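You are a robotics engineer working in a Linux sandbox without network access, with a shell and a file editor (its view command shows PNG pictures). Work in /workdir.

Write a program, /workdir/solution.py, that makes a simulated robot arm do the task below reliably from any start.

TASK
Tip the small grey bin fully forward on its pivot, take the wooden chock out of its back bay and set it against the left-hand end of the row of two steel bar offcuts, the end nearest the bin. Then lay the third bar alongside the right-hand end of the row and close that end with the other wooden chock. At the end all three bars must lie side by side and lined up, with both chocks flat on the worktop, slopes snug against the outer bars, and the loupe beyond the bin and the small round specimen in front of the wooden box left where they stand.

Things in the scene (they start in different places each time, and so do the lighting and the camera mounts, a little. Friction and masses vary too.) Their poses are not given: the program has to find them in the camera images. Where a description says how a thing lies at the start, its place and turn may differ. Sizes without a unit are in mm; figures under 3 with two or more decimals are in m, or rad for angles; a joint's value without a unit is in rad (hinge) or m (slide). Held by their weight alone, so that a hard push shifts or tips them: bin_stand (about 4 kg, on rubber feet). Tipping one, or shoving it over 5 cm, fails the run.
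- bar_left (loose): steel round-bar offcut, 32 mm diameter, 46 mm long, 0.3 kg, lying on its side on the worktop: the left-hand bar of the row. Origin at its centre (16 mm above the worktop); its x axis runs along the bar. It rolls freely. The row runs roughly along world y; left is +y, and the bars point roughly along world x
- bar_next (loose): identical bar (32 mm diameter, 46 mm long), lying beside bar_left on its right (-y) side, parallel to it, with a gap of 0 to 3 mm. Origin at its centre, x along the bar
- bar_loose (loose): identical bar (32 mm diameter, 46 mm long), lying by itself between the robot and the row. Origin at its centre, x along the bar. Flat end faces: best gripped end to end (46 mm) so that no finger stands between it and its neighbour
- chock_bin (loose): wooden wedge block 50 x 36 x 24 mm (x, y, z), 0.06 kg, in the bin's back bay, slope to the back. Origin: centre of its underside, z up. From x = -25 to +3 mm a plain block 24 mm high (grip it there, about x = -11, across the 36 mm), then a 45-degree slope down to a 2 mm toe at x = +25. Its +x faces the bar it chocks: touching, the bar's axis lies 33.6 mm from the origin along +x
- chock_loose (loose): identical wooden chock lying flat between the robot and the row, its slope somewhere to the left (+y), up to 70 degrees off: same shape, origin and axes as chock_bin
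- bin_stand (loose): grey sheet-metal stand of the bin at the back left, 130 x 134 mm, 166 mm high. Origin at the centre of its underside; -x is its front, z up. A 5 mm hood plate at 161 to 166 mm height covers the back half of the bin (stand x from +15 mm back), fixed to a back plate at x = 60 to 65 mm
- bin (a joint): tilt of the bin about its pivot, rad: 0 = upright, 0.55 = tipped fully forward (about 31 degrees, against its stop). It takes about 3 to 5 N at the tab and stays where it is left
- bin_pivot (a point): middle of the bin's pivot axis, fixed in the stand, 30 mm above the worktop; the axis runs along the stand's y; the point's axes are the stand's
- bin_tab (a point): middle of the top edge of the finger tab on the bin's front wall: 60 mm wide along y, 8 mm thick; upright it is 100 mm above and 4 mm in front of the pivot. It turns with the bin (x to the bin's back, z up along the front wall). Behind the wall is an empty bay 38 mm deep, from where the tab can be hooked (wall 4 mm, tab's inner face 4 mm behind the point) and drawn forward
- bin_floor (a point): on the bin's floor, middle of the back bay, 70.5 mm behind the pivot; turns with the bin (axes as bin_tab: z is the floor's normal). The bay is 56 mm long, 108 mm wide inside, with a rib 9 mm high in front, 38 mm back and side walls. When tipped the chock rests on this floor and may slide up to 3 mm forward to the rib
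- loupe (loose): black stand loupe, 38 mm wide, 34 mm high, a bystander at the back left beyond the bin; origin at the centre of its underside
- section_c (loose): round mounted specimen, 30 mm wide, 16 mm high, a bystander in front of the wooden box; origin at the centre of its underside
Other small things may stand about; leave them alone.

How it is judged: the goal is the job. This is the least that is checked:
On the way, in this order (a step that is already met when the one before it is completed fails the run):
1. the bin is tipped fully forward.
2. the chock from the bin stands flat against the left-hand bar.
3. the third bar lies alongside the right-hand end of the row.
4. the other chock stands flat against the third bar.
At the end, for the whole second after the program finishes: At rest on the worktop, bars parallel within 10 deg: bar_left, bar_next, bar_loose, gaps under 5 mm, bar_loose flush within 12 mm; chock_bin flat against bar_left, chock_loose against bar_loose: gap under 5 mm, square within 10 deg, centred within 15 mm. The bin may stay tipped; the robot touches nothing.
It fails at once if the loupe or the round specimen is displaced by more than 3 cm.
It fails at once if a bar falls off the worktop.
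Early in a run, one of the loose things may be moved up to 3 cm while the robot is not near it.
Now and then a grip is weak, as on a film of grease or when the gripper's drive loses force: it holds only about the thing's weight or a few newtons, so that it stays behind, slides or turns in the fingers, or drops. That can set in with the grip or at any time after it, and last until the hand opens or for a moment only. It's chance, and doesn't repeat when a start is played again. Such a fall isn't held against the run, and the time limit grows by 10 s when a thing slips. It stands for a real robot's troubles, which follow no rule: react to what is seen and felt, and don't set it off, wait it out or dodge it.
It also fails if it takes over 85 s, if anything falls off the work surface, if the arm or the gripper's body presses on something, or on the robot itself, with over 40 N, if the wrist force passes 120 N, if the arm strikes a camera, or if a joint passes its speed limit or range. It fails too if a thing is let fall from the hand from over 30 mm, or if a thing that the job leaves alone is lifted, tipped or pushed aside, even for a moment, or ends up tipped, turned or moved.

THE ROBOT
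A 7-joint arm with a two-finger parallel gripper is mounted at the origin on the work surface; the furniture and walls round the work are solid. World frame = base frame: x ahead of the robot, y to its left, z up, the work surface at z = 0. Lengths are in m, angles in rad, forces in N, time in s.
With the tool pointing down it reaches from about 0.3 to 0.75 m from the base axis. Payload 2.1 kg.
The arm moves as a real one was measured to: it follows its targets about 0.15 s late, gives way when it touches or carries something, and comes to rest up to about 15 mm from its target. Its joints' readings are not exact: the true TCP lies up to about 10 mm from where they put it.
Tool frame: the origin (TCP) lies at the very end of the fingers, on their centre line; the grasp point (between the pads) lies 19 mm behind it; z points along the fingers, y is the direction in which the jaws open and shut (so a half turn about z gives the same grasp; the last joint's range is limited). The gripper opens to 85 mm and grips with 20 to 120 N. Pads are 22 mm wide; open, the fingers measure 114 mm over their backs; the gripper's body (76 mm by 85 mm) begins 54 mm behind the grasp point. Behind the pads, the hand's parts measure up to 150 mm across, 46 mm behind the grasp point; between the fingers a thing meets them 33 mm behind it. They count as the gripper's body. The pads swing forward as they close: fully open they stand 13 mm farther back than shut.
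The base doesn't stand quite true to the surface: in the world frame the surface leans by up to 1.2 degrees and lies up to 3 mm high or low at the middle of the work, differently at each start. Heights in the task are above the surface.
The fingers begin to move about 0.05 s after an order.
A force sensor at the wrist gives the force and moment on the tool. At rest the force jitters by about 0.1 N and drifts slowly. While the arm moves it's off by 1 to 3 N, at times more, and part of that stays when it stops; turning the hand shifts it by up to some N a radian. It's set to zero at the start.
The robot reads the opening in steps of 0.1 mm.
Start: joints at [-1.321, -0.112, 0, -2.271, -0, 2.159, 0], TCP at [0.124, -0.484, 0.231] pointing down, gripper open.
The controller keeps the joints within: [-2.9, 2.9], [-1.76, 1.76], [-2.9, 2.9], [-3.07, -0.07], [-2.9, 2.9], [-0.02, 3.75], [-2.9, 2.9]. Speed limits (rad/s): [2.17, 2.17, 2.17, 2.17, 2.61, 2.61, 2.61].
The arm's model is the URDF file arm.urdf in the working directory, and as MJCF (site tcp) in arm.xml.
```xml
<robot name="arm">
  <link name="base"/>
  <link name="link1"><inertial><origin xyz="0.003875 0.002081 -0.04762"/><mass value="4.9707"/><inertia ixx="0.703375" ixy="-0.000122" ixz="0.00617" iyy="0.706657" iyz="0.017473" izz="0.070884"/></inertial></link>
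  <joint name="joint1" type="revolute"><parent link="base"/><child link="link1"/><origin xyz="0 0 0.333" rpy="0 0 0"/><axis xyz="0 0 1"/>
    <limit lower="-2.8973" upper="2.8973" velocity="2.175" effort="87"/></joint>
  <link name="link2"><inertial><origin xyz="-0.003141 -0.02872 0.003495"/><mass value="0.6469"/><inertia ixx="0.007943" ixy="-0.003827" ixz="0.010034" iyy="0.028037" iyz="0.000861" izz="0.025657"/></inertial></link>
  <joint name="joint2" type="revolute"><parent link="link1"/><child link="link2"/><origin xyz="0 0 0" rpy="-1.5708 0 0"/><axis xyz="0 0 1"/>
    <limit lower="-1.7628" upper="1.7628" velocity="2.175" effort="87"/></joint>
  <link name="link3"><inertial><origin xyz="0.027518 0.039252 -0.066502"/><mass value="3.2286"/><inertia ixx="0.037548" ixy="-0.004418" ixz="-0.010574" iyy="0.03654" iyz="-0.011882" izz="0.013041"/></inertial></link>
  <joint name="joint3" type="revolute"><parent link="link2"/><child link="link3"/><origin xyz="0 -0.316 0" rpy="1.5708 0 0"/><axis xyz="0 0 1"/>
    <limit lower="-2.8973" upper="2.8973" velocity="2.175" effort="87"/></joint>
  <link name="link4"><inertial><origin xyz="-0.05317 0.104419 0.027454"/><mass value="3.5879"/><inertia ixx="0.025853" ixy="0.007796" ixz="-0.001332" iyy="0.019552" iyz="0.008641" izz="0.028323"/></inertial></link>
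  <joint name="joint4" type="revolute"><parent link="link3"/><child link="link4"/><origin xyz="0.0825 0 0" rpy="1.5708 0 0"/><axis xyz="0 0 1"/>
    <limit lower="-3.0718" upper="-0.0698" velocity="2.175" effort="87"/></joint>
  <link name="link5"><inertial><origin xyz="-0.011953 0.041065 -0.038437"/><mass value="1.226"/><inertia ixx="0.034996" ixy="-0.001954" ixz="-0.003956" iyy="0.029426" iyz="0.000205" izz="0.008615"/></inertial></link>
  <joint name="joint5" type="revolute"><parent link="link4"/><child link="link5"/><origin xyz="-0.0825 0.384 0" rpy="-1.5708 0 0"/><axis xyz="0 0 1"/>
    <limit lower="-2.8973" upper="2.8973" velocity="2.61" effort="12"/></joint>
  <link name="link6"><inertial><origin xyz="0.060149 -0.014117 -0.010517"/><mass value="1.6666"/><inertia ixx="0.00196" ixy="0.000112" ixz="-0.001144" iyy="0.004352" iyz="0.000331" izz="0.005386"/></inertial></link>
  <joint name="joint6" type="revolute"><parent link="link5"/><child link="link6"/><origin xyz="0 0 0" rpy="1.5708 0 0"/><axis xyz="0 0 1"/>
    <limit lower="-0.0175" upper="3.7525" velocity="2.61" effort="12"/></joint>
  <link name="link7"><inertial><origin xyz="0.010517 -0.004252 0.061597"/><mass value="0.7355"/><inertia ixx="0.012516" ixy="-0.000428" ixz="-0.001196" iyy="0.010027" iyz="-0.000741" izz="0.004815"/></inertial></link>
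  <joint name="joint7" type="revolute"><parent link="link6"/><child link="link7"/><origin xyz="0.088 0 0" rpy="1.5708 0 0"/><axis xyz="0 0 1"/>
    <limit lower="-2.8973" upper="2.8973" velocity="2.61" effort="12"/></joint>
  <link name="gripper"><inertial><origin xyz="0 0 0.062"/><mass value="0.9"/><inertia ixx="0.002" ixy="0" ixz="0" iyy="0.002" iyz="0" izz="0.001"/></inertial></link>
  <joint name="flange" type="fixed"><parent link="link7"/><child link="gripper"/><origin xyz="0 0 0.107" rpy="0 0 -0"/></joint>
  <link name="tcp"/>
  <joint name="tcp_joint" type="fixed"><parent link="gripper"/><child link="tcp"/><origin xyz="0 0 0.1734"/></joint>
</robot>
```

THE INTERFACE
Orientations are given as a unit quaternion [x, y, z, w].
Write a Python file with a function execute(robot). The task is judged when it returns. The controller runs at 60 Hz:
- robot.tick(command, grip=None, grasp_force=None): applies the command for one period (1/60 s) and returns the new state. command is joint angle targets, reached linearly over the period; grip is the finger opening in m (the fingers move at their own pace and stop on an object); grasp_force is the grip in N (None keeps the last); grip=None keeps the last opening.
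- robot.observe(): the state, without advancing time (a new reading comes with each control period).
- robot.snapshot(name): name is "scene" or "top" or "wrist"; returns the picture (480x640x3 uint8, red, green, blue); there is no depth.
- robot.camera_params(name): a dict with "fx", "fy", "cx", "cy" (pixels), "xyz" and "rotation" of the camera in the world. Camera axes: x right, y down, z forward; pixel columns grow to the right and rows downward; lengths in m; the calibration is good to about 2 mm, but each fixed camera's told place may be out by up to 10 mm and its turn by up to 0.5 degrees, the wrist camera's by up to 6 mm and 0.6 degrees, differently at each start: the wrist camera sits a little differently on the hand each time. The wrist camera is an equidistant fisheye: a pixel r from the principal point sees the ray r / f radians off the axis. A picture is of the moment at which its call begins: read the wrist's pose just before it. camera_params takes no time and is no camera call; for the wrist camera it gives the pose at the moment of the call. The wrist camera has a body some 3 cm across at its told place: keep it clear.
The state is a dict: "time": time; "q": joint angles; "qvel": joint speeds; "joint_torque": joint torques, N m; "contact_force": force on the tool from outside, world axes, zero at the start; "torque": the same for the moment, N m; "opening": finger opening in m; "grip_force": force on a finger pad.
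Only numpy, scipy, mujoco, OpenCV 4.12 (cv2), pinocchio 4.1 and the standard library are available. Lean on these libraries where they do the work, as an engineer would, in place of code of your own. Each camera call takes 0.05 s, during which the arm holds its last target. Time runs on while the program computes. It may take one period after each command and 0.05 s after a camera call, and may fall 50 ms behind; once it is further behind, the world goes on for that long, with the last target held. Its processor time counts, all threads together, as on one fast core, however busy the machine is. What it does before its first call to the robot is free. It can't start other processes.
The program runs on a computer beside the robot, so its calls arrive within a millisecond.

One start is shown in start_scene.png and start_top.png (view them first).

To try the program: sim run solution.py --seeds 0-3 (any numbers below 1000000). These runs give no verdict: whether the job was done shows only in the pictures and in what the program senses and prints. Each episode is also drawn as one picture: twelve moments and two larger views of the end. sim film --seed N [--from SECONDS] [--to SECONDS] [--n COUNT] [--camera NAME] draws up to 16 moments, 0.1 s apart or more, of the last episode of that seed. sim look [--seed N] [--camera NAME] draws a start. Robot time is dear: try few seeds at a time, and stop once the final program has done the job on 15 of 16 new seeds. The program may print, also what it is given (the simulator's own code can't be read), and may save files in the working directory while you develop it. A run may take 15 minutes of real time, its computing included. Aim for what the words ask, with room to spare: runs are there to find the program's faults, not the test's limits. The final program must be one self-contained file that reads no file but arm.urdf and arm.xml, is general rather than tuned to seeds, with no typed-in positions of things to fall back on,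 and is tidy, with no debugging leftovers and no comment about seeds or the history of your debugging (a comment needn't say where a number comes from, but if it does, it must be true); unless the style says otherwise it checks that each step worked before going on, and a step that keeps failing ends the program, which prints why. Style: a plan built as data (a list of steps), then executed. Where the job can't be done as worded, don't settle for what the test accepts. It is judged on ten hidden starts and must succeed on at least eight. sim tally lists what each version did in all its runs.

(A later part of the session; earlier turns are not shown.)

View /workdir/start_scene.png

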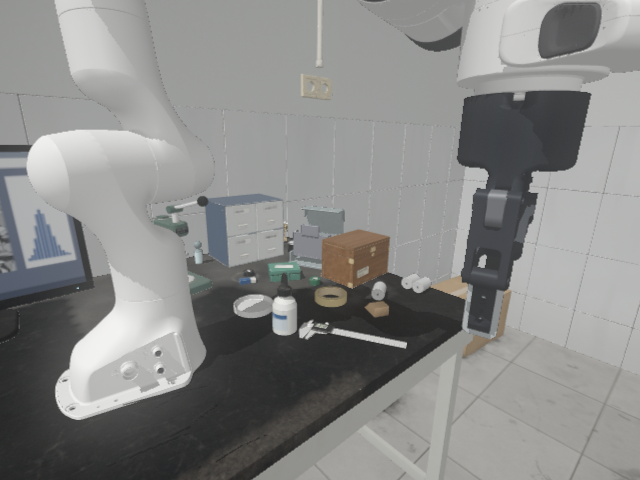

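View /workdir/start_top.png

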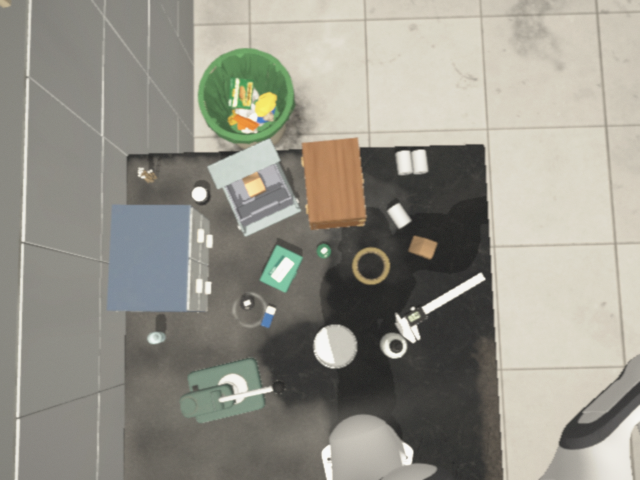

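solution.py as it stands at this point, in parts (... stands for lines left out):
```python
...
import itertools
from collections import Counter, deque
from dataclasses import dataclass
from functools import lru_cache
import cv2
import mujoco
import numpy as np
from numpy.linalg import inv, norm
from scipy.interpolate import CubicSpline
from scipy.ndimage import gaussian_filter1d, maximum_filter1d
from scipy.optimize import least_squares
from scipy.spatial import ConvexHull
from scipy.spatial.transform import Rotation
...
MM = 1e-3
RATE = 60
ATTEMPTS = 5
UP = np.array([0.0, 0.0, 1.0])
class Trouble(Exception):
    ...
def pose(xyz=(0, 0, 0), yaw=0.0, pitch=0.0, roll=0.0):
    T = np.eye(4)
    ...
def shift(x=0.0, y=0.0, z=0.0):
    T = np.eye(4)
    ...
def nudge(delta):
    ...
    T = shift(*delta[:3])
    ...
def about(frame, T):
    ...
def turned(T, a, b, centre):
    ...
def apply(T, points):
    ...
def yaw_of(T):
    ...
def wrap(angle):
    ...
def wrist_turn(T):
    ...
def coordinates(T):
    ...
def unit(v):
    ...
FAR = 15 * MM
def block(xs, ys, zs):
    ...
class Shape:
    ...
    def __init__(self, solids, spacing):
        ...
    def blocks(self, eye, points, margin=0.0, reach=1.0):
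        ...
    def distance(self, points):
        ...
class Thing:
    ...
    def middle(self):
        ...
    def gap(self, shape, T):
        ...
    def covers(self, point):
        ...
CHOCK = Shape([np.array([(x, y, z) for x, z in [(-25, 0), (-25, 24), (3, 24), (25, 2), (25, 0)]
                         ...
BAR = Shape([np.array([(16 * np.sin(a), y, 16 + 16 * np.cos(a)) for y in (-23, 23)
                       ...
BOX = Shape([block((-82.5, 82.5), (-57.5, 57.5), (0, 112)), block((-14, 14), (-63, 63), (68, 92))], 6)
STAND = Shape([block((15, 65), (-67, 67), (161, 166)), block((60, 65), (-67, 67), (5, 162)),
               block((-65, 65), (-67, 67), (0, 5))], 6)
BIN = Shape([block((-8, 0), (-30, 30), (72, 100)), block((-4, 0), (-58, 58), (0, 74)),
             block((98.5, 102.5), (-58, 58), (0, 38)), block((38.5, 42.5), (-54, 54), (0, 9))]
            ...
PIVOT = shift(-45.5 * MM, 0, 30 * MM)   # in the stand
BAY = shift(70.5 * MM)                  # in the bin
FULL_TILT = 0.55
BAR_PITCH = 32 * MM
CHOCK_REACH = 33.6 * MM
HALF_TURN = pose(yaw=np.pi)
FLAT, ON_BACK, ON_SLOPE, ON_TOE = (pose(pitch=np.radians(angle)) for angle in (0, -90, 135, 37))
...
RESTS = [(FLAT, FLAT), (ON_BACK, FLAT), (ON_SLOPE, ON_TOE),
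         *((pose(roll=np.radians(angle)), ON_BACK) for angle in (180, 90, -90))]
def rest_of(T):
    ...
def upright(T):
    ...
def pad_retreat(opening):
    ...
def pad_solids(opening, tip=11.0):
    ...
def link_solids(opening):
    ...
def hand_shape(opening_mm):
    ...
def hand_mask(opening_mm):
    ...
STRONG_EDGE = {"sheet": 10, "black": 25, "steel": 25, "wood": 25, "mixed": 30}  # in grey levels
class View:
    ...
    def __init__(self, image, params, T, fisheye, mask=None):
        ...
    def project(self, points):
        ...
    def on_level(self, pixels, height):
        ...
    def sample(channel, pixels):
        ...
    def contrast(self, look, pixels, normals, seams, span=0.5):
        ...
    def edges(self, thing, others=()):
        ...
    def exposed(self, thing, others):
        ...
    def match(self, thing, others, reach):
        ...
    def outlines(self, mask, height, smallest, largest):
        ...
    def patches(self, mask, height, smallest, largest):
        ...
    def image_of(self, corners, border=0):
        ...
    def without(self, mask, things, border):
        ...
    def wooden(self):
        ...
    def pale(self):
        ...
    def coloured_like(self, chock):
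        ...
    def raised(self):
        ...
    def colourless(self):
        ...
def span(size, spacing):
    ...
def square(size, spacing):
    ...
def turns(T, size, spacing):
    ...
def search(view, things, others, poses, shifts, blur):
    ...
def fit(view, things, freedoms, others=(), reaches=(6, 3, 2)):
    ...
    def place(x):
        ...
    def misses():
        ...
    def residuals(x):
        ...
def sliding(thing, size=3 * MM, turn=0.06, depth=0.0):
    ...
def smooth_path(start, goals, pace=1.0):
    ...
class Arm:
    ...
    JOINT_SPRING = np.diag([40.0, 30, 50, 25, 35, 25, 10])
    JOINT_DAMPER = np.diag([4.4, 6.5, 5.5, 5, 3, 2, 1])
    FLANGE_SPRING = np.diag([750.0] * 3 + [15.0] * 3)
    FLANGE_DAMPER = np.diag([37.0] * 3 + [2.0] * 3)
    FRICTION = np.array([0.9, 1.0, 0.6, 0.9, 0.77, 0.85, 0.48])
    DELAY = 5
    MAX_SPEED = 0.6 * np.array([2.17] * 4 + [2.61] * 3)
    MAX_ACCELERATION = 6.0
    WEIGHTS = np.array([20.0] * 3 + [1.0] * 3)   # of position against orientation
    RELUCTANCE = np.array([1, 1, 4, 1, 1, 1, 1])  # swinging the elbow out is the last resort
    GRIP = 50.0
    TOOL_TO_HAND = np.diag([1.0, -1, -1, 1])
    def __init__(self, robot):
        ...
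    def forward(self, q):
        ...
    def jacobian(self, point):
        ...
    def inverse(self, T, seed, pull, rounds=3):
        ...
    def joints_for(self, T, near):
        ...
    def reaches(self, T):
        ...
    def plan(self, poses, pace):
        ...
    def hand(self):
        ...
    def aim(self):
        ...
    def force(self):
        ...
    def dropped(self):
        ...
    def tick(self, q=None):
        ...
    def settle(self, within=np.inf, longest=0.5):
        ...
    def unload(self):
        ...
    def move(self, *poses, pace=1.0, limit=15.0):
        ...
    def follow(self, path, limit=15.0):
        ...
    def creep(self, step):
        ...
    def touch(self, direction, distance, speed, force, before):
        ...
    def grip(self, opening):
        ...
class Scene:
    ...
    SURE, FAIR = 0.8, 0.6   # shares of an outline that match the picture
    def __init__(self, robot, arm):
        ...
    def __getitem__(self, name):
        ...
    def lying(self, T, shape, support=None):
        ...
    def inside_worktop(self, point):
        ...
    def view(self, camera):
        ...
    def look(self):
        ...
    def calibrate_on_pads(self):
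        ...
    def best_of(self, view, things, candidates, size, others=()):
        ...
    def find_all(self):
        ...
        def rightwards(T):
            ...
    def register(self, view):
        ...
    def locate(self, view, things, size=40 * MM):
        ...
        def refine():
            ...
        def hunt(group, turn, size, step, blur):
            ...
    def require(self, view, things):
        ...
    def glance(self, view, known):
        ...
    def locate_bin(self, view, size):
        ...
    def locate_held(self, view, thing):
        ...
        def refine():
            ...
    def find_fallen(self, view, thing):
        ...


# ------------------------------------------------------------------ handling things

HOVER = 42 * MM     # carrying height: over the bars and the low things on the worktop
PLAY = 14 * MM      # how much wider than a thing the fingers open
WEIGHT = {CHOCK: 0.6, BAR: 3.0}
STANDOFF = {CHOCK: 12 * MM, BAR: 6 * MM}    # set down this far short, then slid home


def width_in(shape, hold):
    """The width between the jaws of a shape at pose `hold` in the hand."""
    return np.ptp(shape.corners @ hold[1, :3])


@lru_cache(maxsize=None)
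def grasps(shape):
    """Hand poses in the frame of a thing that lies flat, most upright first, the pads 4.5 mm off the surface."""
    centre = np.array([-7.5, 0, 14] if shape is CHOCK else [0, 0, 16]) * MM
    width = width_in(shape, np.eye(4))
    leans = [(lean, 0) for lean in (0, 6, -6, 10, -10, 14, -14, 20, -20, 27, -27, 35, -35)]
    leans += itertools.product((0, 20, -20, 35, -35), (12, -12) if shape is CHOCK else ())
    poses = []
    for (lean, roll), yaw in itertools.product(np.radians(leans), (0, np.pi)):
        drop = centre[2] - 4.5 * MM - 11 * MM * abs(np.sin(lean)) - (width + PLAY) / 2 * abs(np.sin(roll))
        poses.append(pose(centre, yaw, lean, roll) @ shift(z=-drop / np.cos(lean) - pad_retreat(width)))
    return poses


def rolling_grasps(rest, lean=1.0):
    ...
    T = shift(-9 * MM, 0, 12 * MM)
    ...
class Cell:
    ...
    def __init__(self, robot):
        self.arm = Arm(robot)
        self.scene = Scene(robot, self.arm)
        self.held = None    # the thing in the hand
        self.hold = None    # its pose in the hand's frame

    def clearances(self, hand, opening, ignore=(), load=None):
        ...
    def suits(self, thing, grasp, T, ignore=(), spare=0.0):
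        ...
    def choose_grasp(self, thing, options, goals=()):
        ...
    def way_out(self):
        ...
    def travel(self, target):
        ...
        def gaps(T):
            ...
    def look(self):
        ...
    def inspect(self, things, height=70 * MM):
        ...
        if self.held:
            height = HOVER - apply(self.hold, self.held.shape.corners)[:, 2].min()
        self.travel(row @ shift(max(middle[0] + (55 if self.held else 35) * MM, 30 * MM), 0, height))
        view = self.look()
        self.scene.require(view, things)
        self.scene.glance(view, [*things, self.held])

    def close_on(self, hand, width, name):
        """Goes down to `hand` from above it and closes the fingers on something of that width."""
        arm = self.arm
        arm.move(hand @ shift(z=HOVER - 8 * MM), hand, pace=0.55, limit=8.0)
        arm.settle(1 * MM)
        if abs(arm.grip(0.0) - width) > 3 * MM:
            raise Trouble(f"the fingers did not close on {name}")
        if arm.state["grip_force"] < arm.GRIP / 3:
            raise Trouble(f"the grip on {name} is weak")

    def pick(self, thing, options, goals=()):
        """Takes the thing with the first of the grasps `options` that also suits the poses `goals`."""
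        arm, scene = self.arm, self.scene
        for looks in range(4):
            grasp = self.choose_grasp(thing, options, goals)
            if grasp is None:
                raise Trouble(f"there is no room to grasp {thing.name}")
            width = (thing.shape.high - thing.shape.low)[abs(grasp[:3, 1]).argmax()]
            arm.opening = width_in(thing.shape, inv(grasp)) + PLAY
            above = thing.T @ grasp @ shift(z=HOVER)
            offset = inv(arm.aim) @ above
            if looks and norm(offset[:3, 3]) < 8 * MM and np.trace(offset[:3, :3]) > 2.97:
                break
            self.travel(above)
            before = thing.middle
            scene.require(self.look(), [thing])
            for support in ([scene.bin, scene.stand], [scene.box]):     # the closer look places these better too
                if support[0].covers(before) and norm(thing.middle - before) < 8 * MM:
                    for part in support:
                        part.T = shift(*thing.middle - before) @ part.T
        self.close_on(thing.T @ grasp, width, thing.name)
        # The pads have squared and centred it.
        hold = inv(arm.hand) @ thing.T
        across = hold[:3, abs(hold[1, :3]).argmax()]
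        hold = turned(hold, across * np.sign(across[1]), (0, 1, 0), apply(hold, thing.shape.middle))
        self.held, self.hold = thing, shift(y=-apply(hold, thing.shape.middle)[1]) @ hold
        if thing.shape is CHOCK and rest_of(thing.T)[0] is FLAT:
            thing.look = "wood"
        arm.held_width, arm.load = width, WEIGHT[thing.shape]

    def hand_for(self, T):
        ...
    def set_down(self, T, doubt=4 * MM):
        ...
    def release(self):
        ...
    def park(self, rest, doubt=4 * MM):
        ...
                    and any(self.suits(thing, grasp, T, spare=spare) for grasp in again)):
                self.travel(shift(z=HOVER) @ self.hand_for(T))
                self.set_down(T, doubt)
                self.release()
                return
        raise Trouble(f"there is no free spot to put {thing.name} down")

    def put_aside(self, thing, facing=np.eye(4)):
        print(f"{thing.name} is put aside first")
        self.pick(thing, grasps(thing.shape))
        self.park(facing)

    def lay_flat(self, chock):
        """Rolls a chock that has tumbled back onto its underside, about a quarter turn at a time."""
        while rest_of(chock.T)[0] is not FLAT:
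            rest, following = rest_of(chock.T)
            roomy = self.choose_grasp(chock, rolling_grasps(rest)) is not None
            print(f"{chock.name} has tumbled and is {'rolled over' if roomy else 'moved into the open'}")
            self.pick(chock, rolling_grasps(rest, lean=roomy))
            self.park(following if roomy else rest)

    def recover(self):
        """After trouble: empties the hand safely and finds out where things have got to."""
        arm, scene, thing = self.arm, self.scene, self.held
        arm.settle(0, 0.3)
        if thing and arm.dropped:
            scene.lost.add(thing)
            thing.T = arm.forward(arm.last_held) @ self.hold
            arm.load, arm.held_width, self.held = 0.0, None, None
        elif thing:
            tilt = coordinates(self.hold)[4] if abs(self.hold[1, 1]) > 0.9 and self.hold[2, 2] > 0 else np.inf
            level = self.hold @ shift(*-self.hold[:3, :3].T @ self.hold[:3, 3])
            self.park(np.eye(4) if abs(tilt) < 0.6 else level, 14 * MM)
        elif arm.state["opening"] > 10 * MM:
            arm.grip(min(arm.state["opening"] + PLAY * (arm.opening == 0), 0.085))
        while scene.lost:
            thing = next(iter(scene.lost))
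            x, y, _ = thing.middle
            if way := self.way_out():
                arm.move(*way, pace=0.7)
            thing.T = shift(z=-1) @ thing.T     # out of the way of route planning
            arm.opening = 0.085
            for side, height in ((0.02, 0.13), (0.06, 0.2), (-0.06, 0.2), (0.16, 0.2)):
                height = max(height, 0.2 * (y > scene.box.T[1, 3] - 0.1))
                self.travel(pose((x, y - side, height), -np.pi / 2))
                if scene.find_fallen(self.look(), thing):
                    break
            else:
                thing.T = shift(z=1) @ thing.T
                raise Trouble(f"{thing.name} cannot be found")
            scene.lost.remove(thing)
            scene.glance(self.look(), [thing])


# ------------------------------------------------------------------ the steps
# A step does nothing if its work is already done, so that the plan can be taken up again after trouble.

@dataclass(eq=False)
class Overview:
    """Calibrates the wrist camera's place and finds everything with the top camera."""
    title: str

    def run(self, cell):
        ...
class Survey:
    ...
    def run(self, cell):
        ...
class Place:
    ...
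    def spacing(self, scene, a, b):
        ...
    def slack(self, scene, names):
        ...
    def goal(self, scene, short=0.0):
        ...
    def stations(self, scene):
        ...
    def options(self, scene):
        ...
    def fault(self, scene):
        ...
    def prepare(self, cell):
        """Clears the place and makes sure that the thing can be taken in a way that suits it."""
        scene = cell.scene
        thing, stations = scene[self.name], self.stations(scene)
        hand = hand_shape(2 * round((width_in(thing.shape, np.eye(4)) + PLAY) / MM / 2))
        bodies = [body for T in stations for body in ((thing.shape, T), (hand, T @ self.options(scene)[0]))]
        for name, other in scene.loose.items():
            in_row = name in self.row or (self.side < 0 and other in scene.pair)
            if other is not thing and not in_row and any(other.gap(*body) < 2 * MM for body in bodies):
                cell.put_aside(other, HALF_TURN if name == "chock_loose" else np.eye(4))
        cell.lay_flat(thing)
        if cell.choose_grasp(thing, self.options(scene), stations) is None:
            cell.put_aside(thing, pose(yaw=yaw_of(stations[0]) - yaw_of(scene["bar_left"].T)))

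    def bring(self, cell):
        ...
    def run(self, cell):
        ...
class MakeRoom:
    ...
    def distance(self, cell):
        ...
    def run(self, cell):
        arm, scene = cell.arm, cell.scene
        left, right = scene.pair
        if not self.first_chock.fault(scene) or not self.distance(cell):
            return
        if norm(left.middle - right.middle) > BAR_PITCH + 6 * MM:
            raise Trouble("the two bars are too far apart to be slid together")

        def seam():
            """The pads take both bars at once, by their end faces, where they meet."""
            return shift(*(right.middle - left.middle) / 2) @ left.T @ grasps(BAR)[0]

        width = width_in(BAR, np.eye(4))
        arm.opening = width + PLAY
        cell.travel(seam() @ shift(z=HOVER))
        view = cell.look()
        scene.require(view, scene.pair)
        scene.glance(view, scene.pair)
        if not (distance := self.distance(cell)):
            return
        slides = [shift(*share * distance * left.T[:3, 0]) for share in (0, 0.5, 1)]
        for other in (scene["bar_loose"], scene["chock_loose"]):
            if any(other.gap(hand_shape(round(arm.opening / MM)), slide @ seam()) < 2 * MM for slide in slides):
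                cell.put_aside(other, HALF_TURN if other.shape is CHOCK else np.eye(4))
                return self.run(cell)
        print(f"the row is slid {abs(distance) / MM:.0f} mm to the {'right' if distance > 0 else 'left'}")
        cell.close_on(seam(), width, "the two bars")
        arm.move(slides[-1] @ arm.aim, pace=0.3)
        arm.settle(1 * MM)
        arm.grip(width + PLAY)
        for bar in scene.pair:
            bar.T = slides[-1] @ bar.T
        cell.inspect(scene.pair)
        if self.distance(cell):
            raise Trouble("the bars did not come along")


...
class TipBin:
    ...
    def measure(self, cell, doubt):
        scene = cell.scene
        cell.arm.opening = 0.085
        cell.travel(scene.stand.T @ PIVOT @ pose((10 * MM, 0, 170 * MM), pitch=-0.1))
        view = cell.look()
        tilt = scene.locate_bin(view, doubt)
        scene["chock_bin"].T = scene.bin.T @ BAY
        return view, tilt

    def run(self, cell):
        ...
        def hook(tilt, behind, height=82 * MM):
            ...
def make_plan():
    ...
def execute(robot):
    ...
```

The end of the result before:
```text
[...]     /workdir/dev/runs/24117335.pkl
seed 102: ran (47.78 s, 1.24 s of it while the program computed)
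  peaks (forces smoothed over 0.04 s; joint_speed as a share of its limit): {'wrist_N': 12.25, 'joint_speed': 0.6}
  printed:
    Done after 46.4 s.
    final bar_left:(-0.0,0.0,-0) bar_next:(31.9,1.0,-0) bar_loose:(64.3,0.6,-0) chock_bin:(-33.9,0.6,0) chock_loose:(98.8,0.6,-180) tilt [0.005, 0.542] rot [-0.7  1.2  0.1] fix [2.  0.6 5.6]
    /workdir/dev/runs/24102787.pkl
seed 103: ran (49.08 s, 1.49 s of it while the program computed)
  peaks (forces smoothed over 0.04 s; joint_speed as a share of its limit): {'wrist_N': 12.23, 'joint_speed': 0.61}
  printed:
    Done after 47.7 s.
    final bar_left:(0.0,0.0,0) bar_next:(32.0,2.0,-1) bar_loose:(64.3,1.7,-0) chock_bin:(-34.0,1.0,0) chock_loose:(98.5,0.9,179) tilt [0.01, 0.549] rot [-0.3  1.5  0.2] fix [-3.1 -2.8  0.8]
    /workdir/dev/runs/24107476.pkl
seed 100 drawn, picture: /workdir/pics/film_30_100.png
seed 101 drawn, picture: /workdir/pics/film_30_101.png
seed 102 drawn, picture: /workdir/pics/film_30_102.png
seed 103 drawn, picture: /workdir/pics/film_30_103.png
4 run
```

```bash
cd /workdir && python3 - <<'E'
s=open('solution.py').read()
def rep(a,b,n=1):
    global s
    assert s.count(a)==n,(s.count(a),a)
    s=s.replace(a,b)
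a=s.index('    def recover(self)');b=s.index('\n\n# ------------------------------------------------------------------ the steps')
s=s[:a]+'''    def seek(self, thing):
        """Looks for a lost thing from several places round where it was last known to be."""
        arm, scene = self.arm, self.scene
        x, y, _ = thing.middle
        if way := self.way_out():
            arm.move(*way, pace=0.7)
        arm.opening = 0.085
        thing.T = shift(x, y, -1)   # out of the way of route planning
        first_height = 0.13 if y < scene.box.T[1, 3] - 0.1 else 0.2
        for side, height in ((0.02, first_height), (0.06, 0.2), (-0.06, 0.2), (0.16, 0.2)):
            self.travel(pose((x, y - side, height), -np.pi / 2))
            if scene.find_fallen(self.look(), thing):
                scene.lost.remove(thing)
                scene.glance(self.look(), [thing])
                return
        raise Trouble(f"{thing.name} cannot be found")

    def recover(self):
        """After trouble: empties the hand safely and finds out where things have got to."""
        arm, thing = self.arm, self.held
        arm.settle(0, 0.3)
        if thing and arm.dropped:
            self.scene.lost.add(thing)
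            thing.T = arm.forward(arm.last_held) @ self.hold
            arm.load, arm.held_width, self.held = 0.0, None, None
        elif thing:
            as_held = shift(*-self.hold[:3, 3]) @ self.hold
            self.park(FLAT if as_held[2, 2] > 0.8 else as_held, 14 * MM)
        elif arm.opening == 0 and arm.state["opening"] > 10 * MM:
            arm.grip(min(arm.state["opening"] + PLAY, 0.085))
        for thing in list(self.scene.lost):
            self.seek(thing)
'''+s[b:]
rep('''    def put_aside(self, thing, facing=np.eye(4)):
        print(f"{thing.name} is put aside first")
        self.pick(thing, grasps(thing.shape))
        self.park(facing)
''','''    def put_aside(self, thing):
        """Moves a thing to a free spot, facing the way it will in the row."""
        self.pick(thing, grasps(thing.shape))
        self.park(HALF_TURN if thing.name == "chock_loose" else FLAT)
        print(f"{thing.name} has been put aside")
''')
rep('''cell.put_aside(other, HALF_TURN if name == "chock_loose" else np.eye(4))''','cell.put_aside(other)')
rep('''cell.put_aside(thing, pose(yaw=yaw_of(stations[0]) - yaw_of(scene["bar_left"].T)))''','cell.put_aside(thing)')
rep('''cell.put_aside(other, HALF_TURN if other.shape is CHOCK else np.eye(4))''','cell.put_aside(other)')
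rep('''width_in(thing.shape, np.eye(4))''','width_in(thing.shape, FLAT)')
rep('''width_in(shape, np.eye(4))''','width_in(shape, FLAT)')
rep('''width_in(BAR, np.eye(4))''','width_in(BAR, FLAT)')
rep('''            self.scene.lost.add(thing)''','''            self.scene.lost.add(thing)''')
open('solution.py','w').write(s)
E
sed -n '/^class Survey/,$p' solution.py | head -5; sim run solution.py --seeds 200-203
```

```text
class Survey:
    """Measures the things with the wrist camera, and that camera's tilt by looking from two heights."""
    title: str
    done: bool = False

seed 200: ran (50.56 s, 1.26 s of it while the program computed)
  peaks (forces smoothed over 0.04 s; joint_speed as a share of its limit): {'wrist_N': 12.6, 'joint_speed': 0.62}
  printed:
    Done after 49.1 s.
seed 201: ran (56.51 s, 2.04 s of it while the program computed)
  peaks (forces smoothed over 0.04 s; joint_speed as a share of its limit): {'wrist_N': 12.34, 'joint_speed': 0.61}
  printed:
    the row is slid 15 mm to the left
    Done after 54.8 s.
seed 202: ran (57.38 s, 1.51 s of it while the program computed)
  peaks (forces smoothed over 0.04 s; joint_speed as a share of its limit): {'wrist_N': 11.89, 'joint_speed': 0.61}
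  printed:
    bar_loose has been put aside
    Done after 56.0 s.
seed 203: ran (50.05 s, 1.57 s of it while the program computed)
  peaks (forces smoothed over 0.04 s; joint_speed as a share of its limit): {'wrist_N': 12.17, 'joint_speed': 0.61}
  printed:
    Done after 48.4 s.
seed 200 drawn, picture: /workdir/pics/film_34_200.png
seed 201 drawn, picture: /workdir/pics/film_34_201.png
seed 202 drawn, picture: /workdir/pics/film_34_202.png
seed 203 drawn, picture: /workdir/pics/film_34_203.png
4 run
```

```bash
cd /workdir && sim run solution.py --seeds 204-207; cat > dev/mont.py <<'E'
import sys,glob,cv2,numpy as np,os
ims=[]
for s in sys.argv[1:]:
    im=cv2.imread(max(glob.glob(f'pics/film_*_{s}.png'),key=os.path.getmtime))[675:,:600][40:340,190:450]
    im=cv2.resize((255*(im/255)**.7).astype(np.uint8),None,fx=1.8,fy=1.8,interpolation=cv2.INTER_CUBIC);cv2.putText(im,s,(5,25),0,.8,(0,255,255),2);ims.append(im)
ims+=[ims[0]*0]*(-len(ims)%4)
cv2.imwrite('dev/a.png',np.vstack([np.hstack(ims[i:i+4]) for i in range(0,len(ims),4)]))
E
python3 dev/mont.py $(seq 200 207)
```

View /workdir/dev/a.png

```text
seed 204: ran (57.09 s, 10.47 s of it while the program computed)
  peaks (forces smoothed over 0.04 s; joint_speed as a share of its limit): {'wrist_N': 12.85, 'joint_speed': 0.6}
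  printed:
    the row is slid 10 mm to the right
    20.2 s, trying to set the bin's chock against the left-hand bar: the load slipped out of the fingers
    29.6 s, trying to set the bin's chock against the left-hand bar: chock_bin is not where it was expected
    38.4 s, trying to set the bin's chock against the left-hand bar: chock_bin is not where it was expected
    47.5 s, trying to set the bin's chock against the left-hand bar: chock_bin is not where it was expected
    55.7 s, trying to set the bin's chock against the left-hand bar: chock_bin is not where it was expected
    Stopped: could not set the bin's chock against the left-hand bar in 5 attempts.
seed 205: ran (48.92 s, 1.4 s of it while the program computed)
  peaks (forces smoothed over 0.04 s; joint_speed as a share of its limit): {'wrist_N': 12.03, 'joint_speed': 0.61}
  printed:
    Done after 47.6 s.
seed 206: ran (49.56 s, 1.43 s of it while the program computed)
  peaks (forces smoothed over 0.04 s; joint_speed as a share of its limit): {'wrist_N': 12.53, 'joint_speed': 0.6}
  printed:
    Done after 48.1 s.
seed 207: ran (54.17 s, 1.9 s of it while the program computed)
  peaks (forces smoothed over 0.04 s; joint_speed as a share of its limit): {'wrist_N': 11.77, 'joint_speed': 0.6}
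  printed:
    the row is slid 45 mm to the right
    Done after 52.5 s.
seed 204 drawn, picture: /workdir/pics/film_38_204.png
seed 205 drawn, picture: /workdir/pics/film_38_205.png
seed 206 drawn, picture: /workdir/pics/film_38_206.png
seed 207 drawn, picture: /workdir/pics/film_38_207.png
4 run
```

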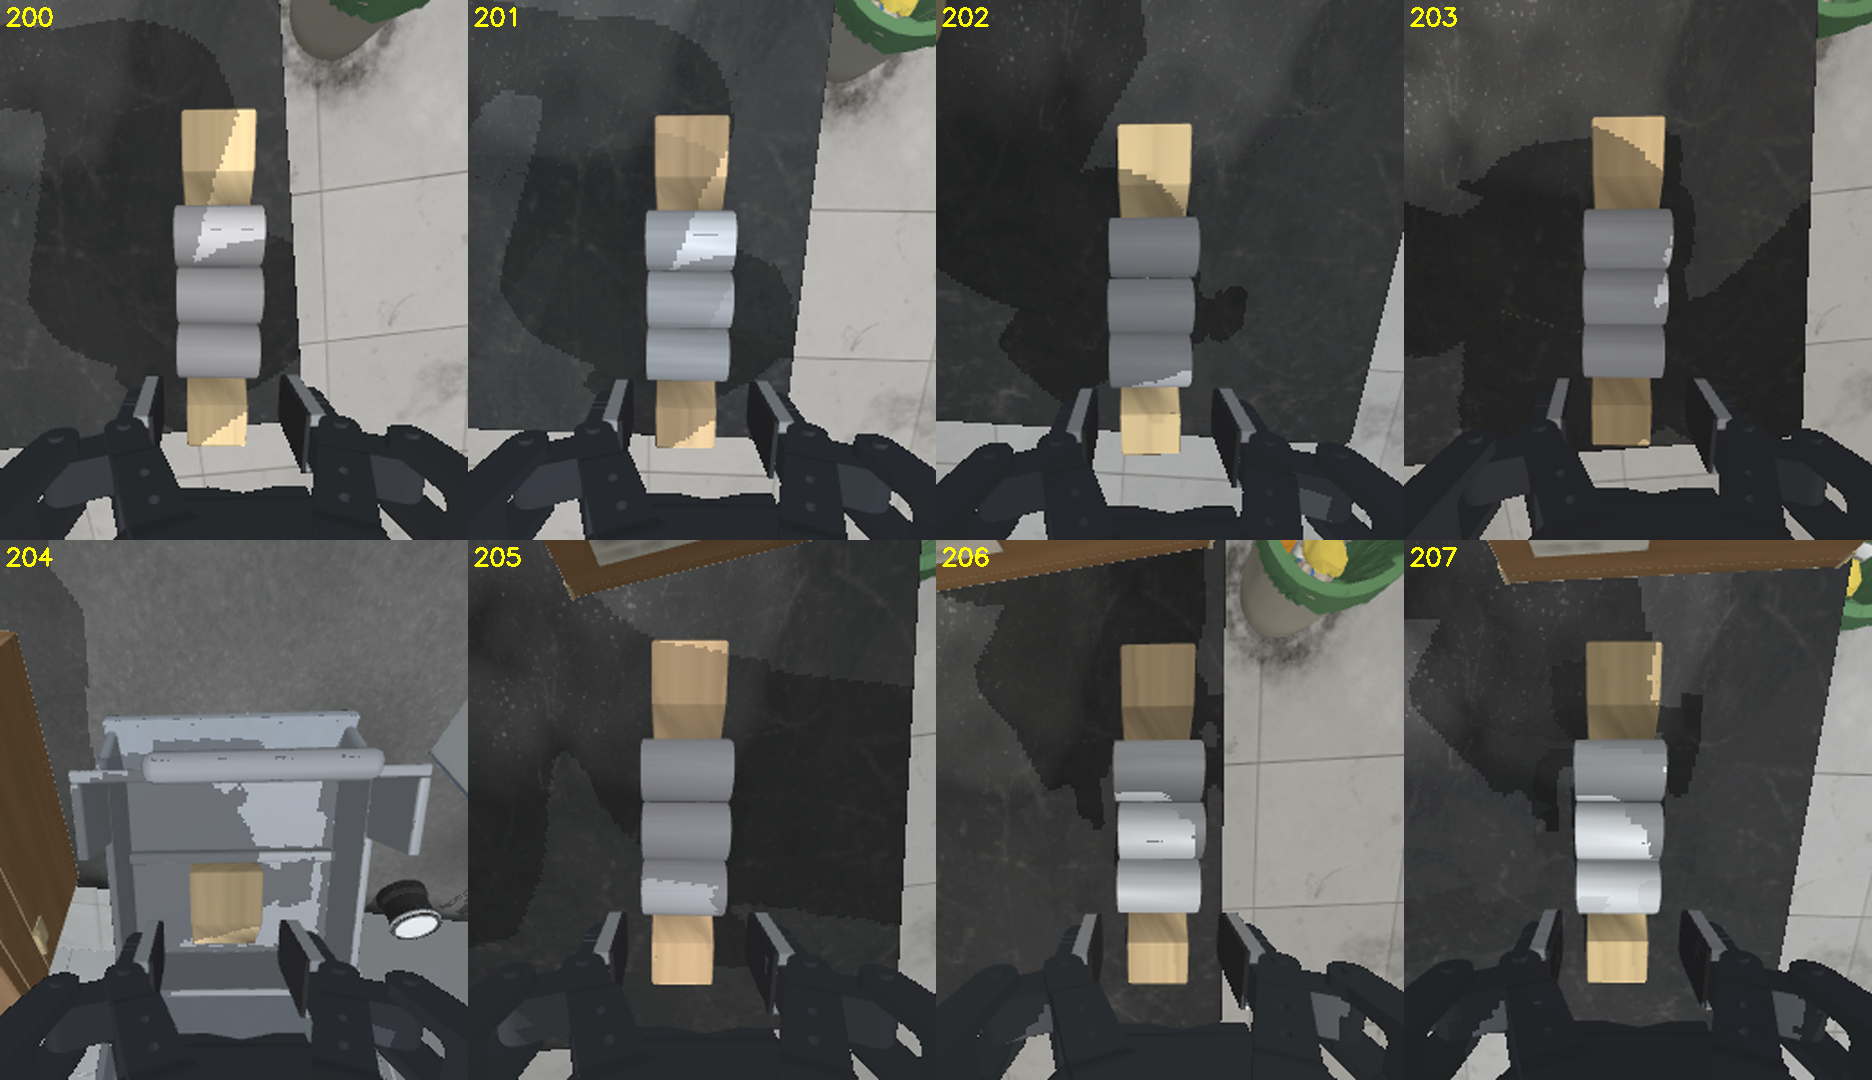

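```bash
cd /workdir && sim film --seed 204 --from 18.5 --to 30 --n 16 --camera wrist;  sed "s/go=.*/go=h.name=='chock_bin'/; s/<7/<18/" dev/inj1.py > dev/inj6.py; sim run dev/inj6.py --seeds 204
```

View /workdir/pics/part_1_204.png

```text
picture: /workdir/pics/part_1_204.png
seed 204: ran (55.36 s, 9.82 s of it while the program computed)
  peaks (forces smoothed over 0.04 s; joint_speed as a share of its limit): {'wrist_N': 12.14, 'joint_speed': 0.6}
  printed:
    the row is slid 10 mm to the right
    20.6 s, trying to set the bin's chock against the left-hand bar: the load slipped out of the fingers
    29.4 s, trying to set the bin's chock against the left-hand bar: chock_bin is not where it was expected
    37.9 s, trying to set the bin's chock against the left-hand bar: chock_bin is not where it was expected
    46.0 s, trying to set the bin's chock against the left-hand bar: chock_bin is not where it was expected
    53.9 s, trying to set the bin's chock against the left-hand bar: chock_bin is not where it was expected
    Stopped: could not set the bin's chock against the left-hand bar in 5 attempts.
    final bar_left:(0.0,-0.0,-0) bar_next:(35.8,0.3,-0) bar_loose:(130.8,-43.7,-25) chock_bin:(-316.5,-40.3,-74) chock_loose:(-22.6,-121.7,-141) tilt [-0.002, 0.546] rot [-0.4  1.4 -0.2] fix [-1.   1.4  2.4]
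    /workdir/dev/runs/24966216.pkl
seed 204 drawn, picture: /workdir/pics/film_39_204.png
1 run
```

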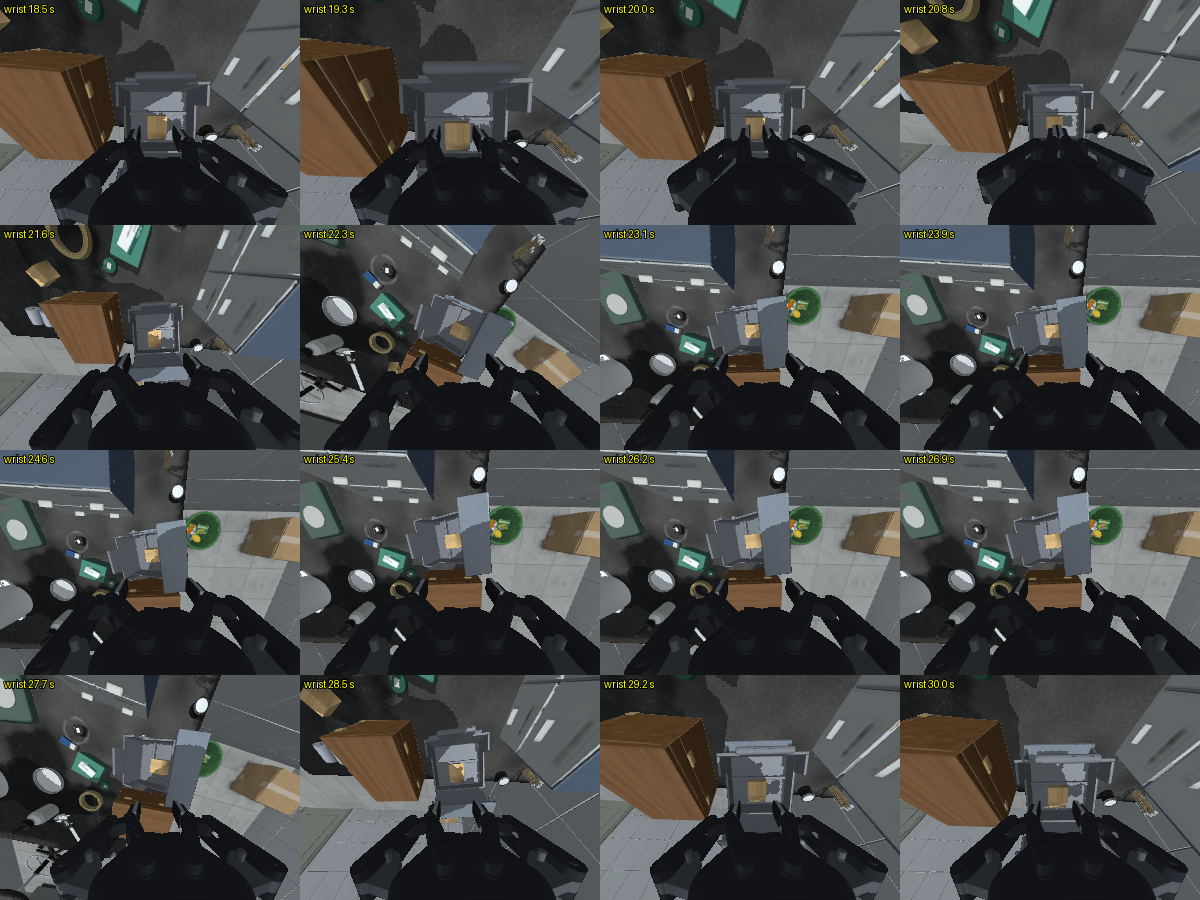

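```bash
cd /workdir && python3 dev/show.py 24966216 f | awk '$1>=10 && $1<16' | cut -c1-100 | awk '$NF+0>.55'; python3 - <<'E'
s=open('solution.py').read()
def rep(a,b,n=1):
    global s
    assert s.count(a)==n,(s.count(a),a)
    s=s.replace(a,b)
rep('''        self.held = None    # the thing in the hand
        self.hold = None    # its pose in the hand's frame
''','''        self.held = None    # the thing in the hand
        self.hold = None    # its pose in the hand's frame
        self.source = None  # the pose from which it was taken
''')
rep('''    def close_on(self, hand, width, name):
        """Goes down to `hand` from above it and closes the fingers on something of that width."""''','''    def close_on(self, hand, width, name, doubted=()):
        """Goes down to `hand` and closes the fingers on something of that width; if not, `doubted` are lost."""''')
rep('''            raise Trouble(f"the fingers did not close on {name}")''','''            self.scene.lost.update(doubted)
            raise Trouble(f"the fingers did not close on {name}")''')
rep('''        self.close_on(thing.T @ grasp, width, thing.name)
''','''        self.close_on(thing.T @ grasp, width, thing.name, [thing])
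        self.source = thing.T
''')
rep('''            self.scene.lost.add(thing)
            thing.T = arm.forward(arm.last_held) @ self.hold
''','''            thing.T = arm.forward(arm.last_held) @ self.hold
            if norm((thing.T - self.source)[:3, 3]) < 35 * MM:  # it has stayed behind
                thing.T = self.source
            else:
                self.scene.lost.add(thing)
''')
a=s.index('        first_height = 0.13');b=s.index('            if scene.find_fallen')
s=s[:a]+'''        viewpoints = [pose((x - 0.02, y - side, 0.2), -np.pi / 2) for side in (0.06, -0.06, 0.16)]
        if y < scene.box.T[1, 3] - 0.1:
            viewpoints.insert(0, pose((x, y - 0.02, 0.13), -np.pi / 2))
        elif y > scene.box.T[1, 3] + 0.07:
            viewpoints.insert(0, scene.stand.T @ BEFORE_BIN)
        for viewpoint in viewpoints:
            self.travel(viewpoint)
'''+s[b:]
rep('''cell.travel(scene.stand.T @ PIVOT @ pose((10 * MM, 0, 170 * MM), pitch=-0.1))''','''cell.travel(scene.stand.T @ BEFORE_BIN)''')
rep('''STANDOFF = {CHOCK: 12 * MM, BAR: 6 * MM}    # set down this far short, then slid home
''','''STANDOFF = {CHOCK: 12 * MM, BAR: 6 * MM}    # set down this far short, then slid home
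BEFORE_BIN = PIVOT @ pose((10 * MM, 0, 170 * MM), pitch=-0.1)   # where the camera sees in under the hood
''')
open('solution.py','w').write(s)
E
python3 dev/show.py 24966216 o 1 8 9 10 11 12 13
```

View /workdir/dev/a.png

```text
10 hock_bin [575.1 216.8  70. ] [  8.1 -31.7   0.7] 1.00|
11 hock_bin [692.3 281.2  31.7] [ -73.4  -89.2 -152. ] 0.57|
11 hock_bin [698.5 273.   30.6] [-105.5    0.7  179.6] 0.58|
11 hock_bin [689.4 276.1  24.5] [73.4 -0.7 90.4] 0.59|
11 hock_bin [712.4 269.5  24.5] [ 72.6  -0.7 -89.5] 0.71|
11 hock_bin [697.5 269.4  31.3] [-73.4 -89.2 -15.6] 0.68|
11 hock_bin [704.  291.8  24.7] [-1.2  0.2 90.8] 0.61|
11 hock_bin [704.3 275.   24.6] [ 27.2  -0.1 -89.2] 0.57|
11 hock_bin [563.7 212.9  64.2] [-172.    31.6   -0.7] 0.71|
11 hock_bin [548.7 210.2  78. ] [-156.7   76.3 -169.7] 0.59|
11 hock_bin [564.9 213.5  93.2] [   9.3  -31.6 -180. ] 0.92|
11 hock_bin [555.3 205.   80. ] [-81.8   0.7 -58.4] 0.58|
12 hock_bin [699.5 247.5  30.3] [-102.6    0.7  179.6] 0.64|
12 hock_bin [715.2 243.5  24. ] [-111.6    0.6   89.5] 0.61|
12 hock_bin [715.  242.1  24. ] [ 58.6  -0.5 -89.4] 0.58|
12 hock_bin [704.5 267.3  31.3] [-73.4 -89.2 167.7] 0.61|
12 hock_bin [707.1 267.5  24.3] [-1.   0.2 90.8] 0.60|
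12 hock_bin [697.7 269.1  24.5] [179.3  -0.2 -90.8] 0.65|
12 hock_bin [564.4 212.8  65.6] [-172.4   31.6   -0.9] 0.87|
12 hock_bin [566.6 212.6  96. ] [-170.6  -58.4  178.8] 0.63|
12 hock_bin [548.  210.2  77.1] [-174.    76.5  177.5] 0.63|
12 hock_bin [565.3 212.5  93.7] [   7.4  -31.5 -178.9] 0.92|
15 hock_bin [707.8 266.   24.1] [-112.4    0.6   89.5] 0.62|
15 hock_bin [689.5 267.2  24.3] [-74.2   0.8 -90. ] 0.60|
15 hock_bin [564.7 213.   64.9] [-171.8   31.6   -0.6] 0.71|
15 hock_bin [564.9 213.6  93.4] [   9.4  -31.6 -180. ] 0.92|
```

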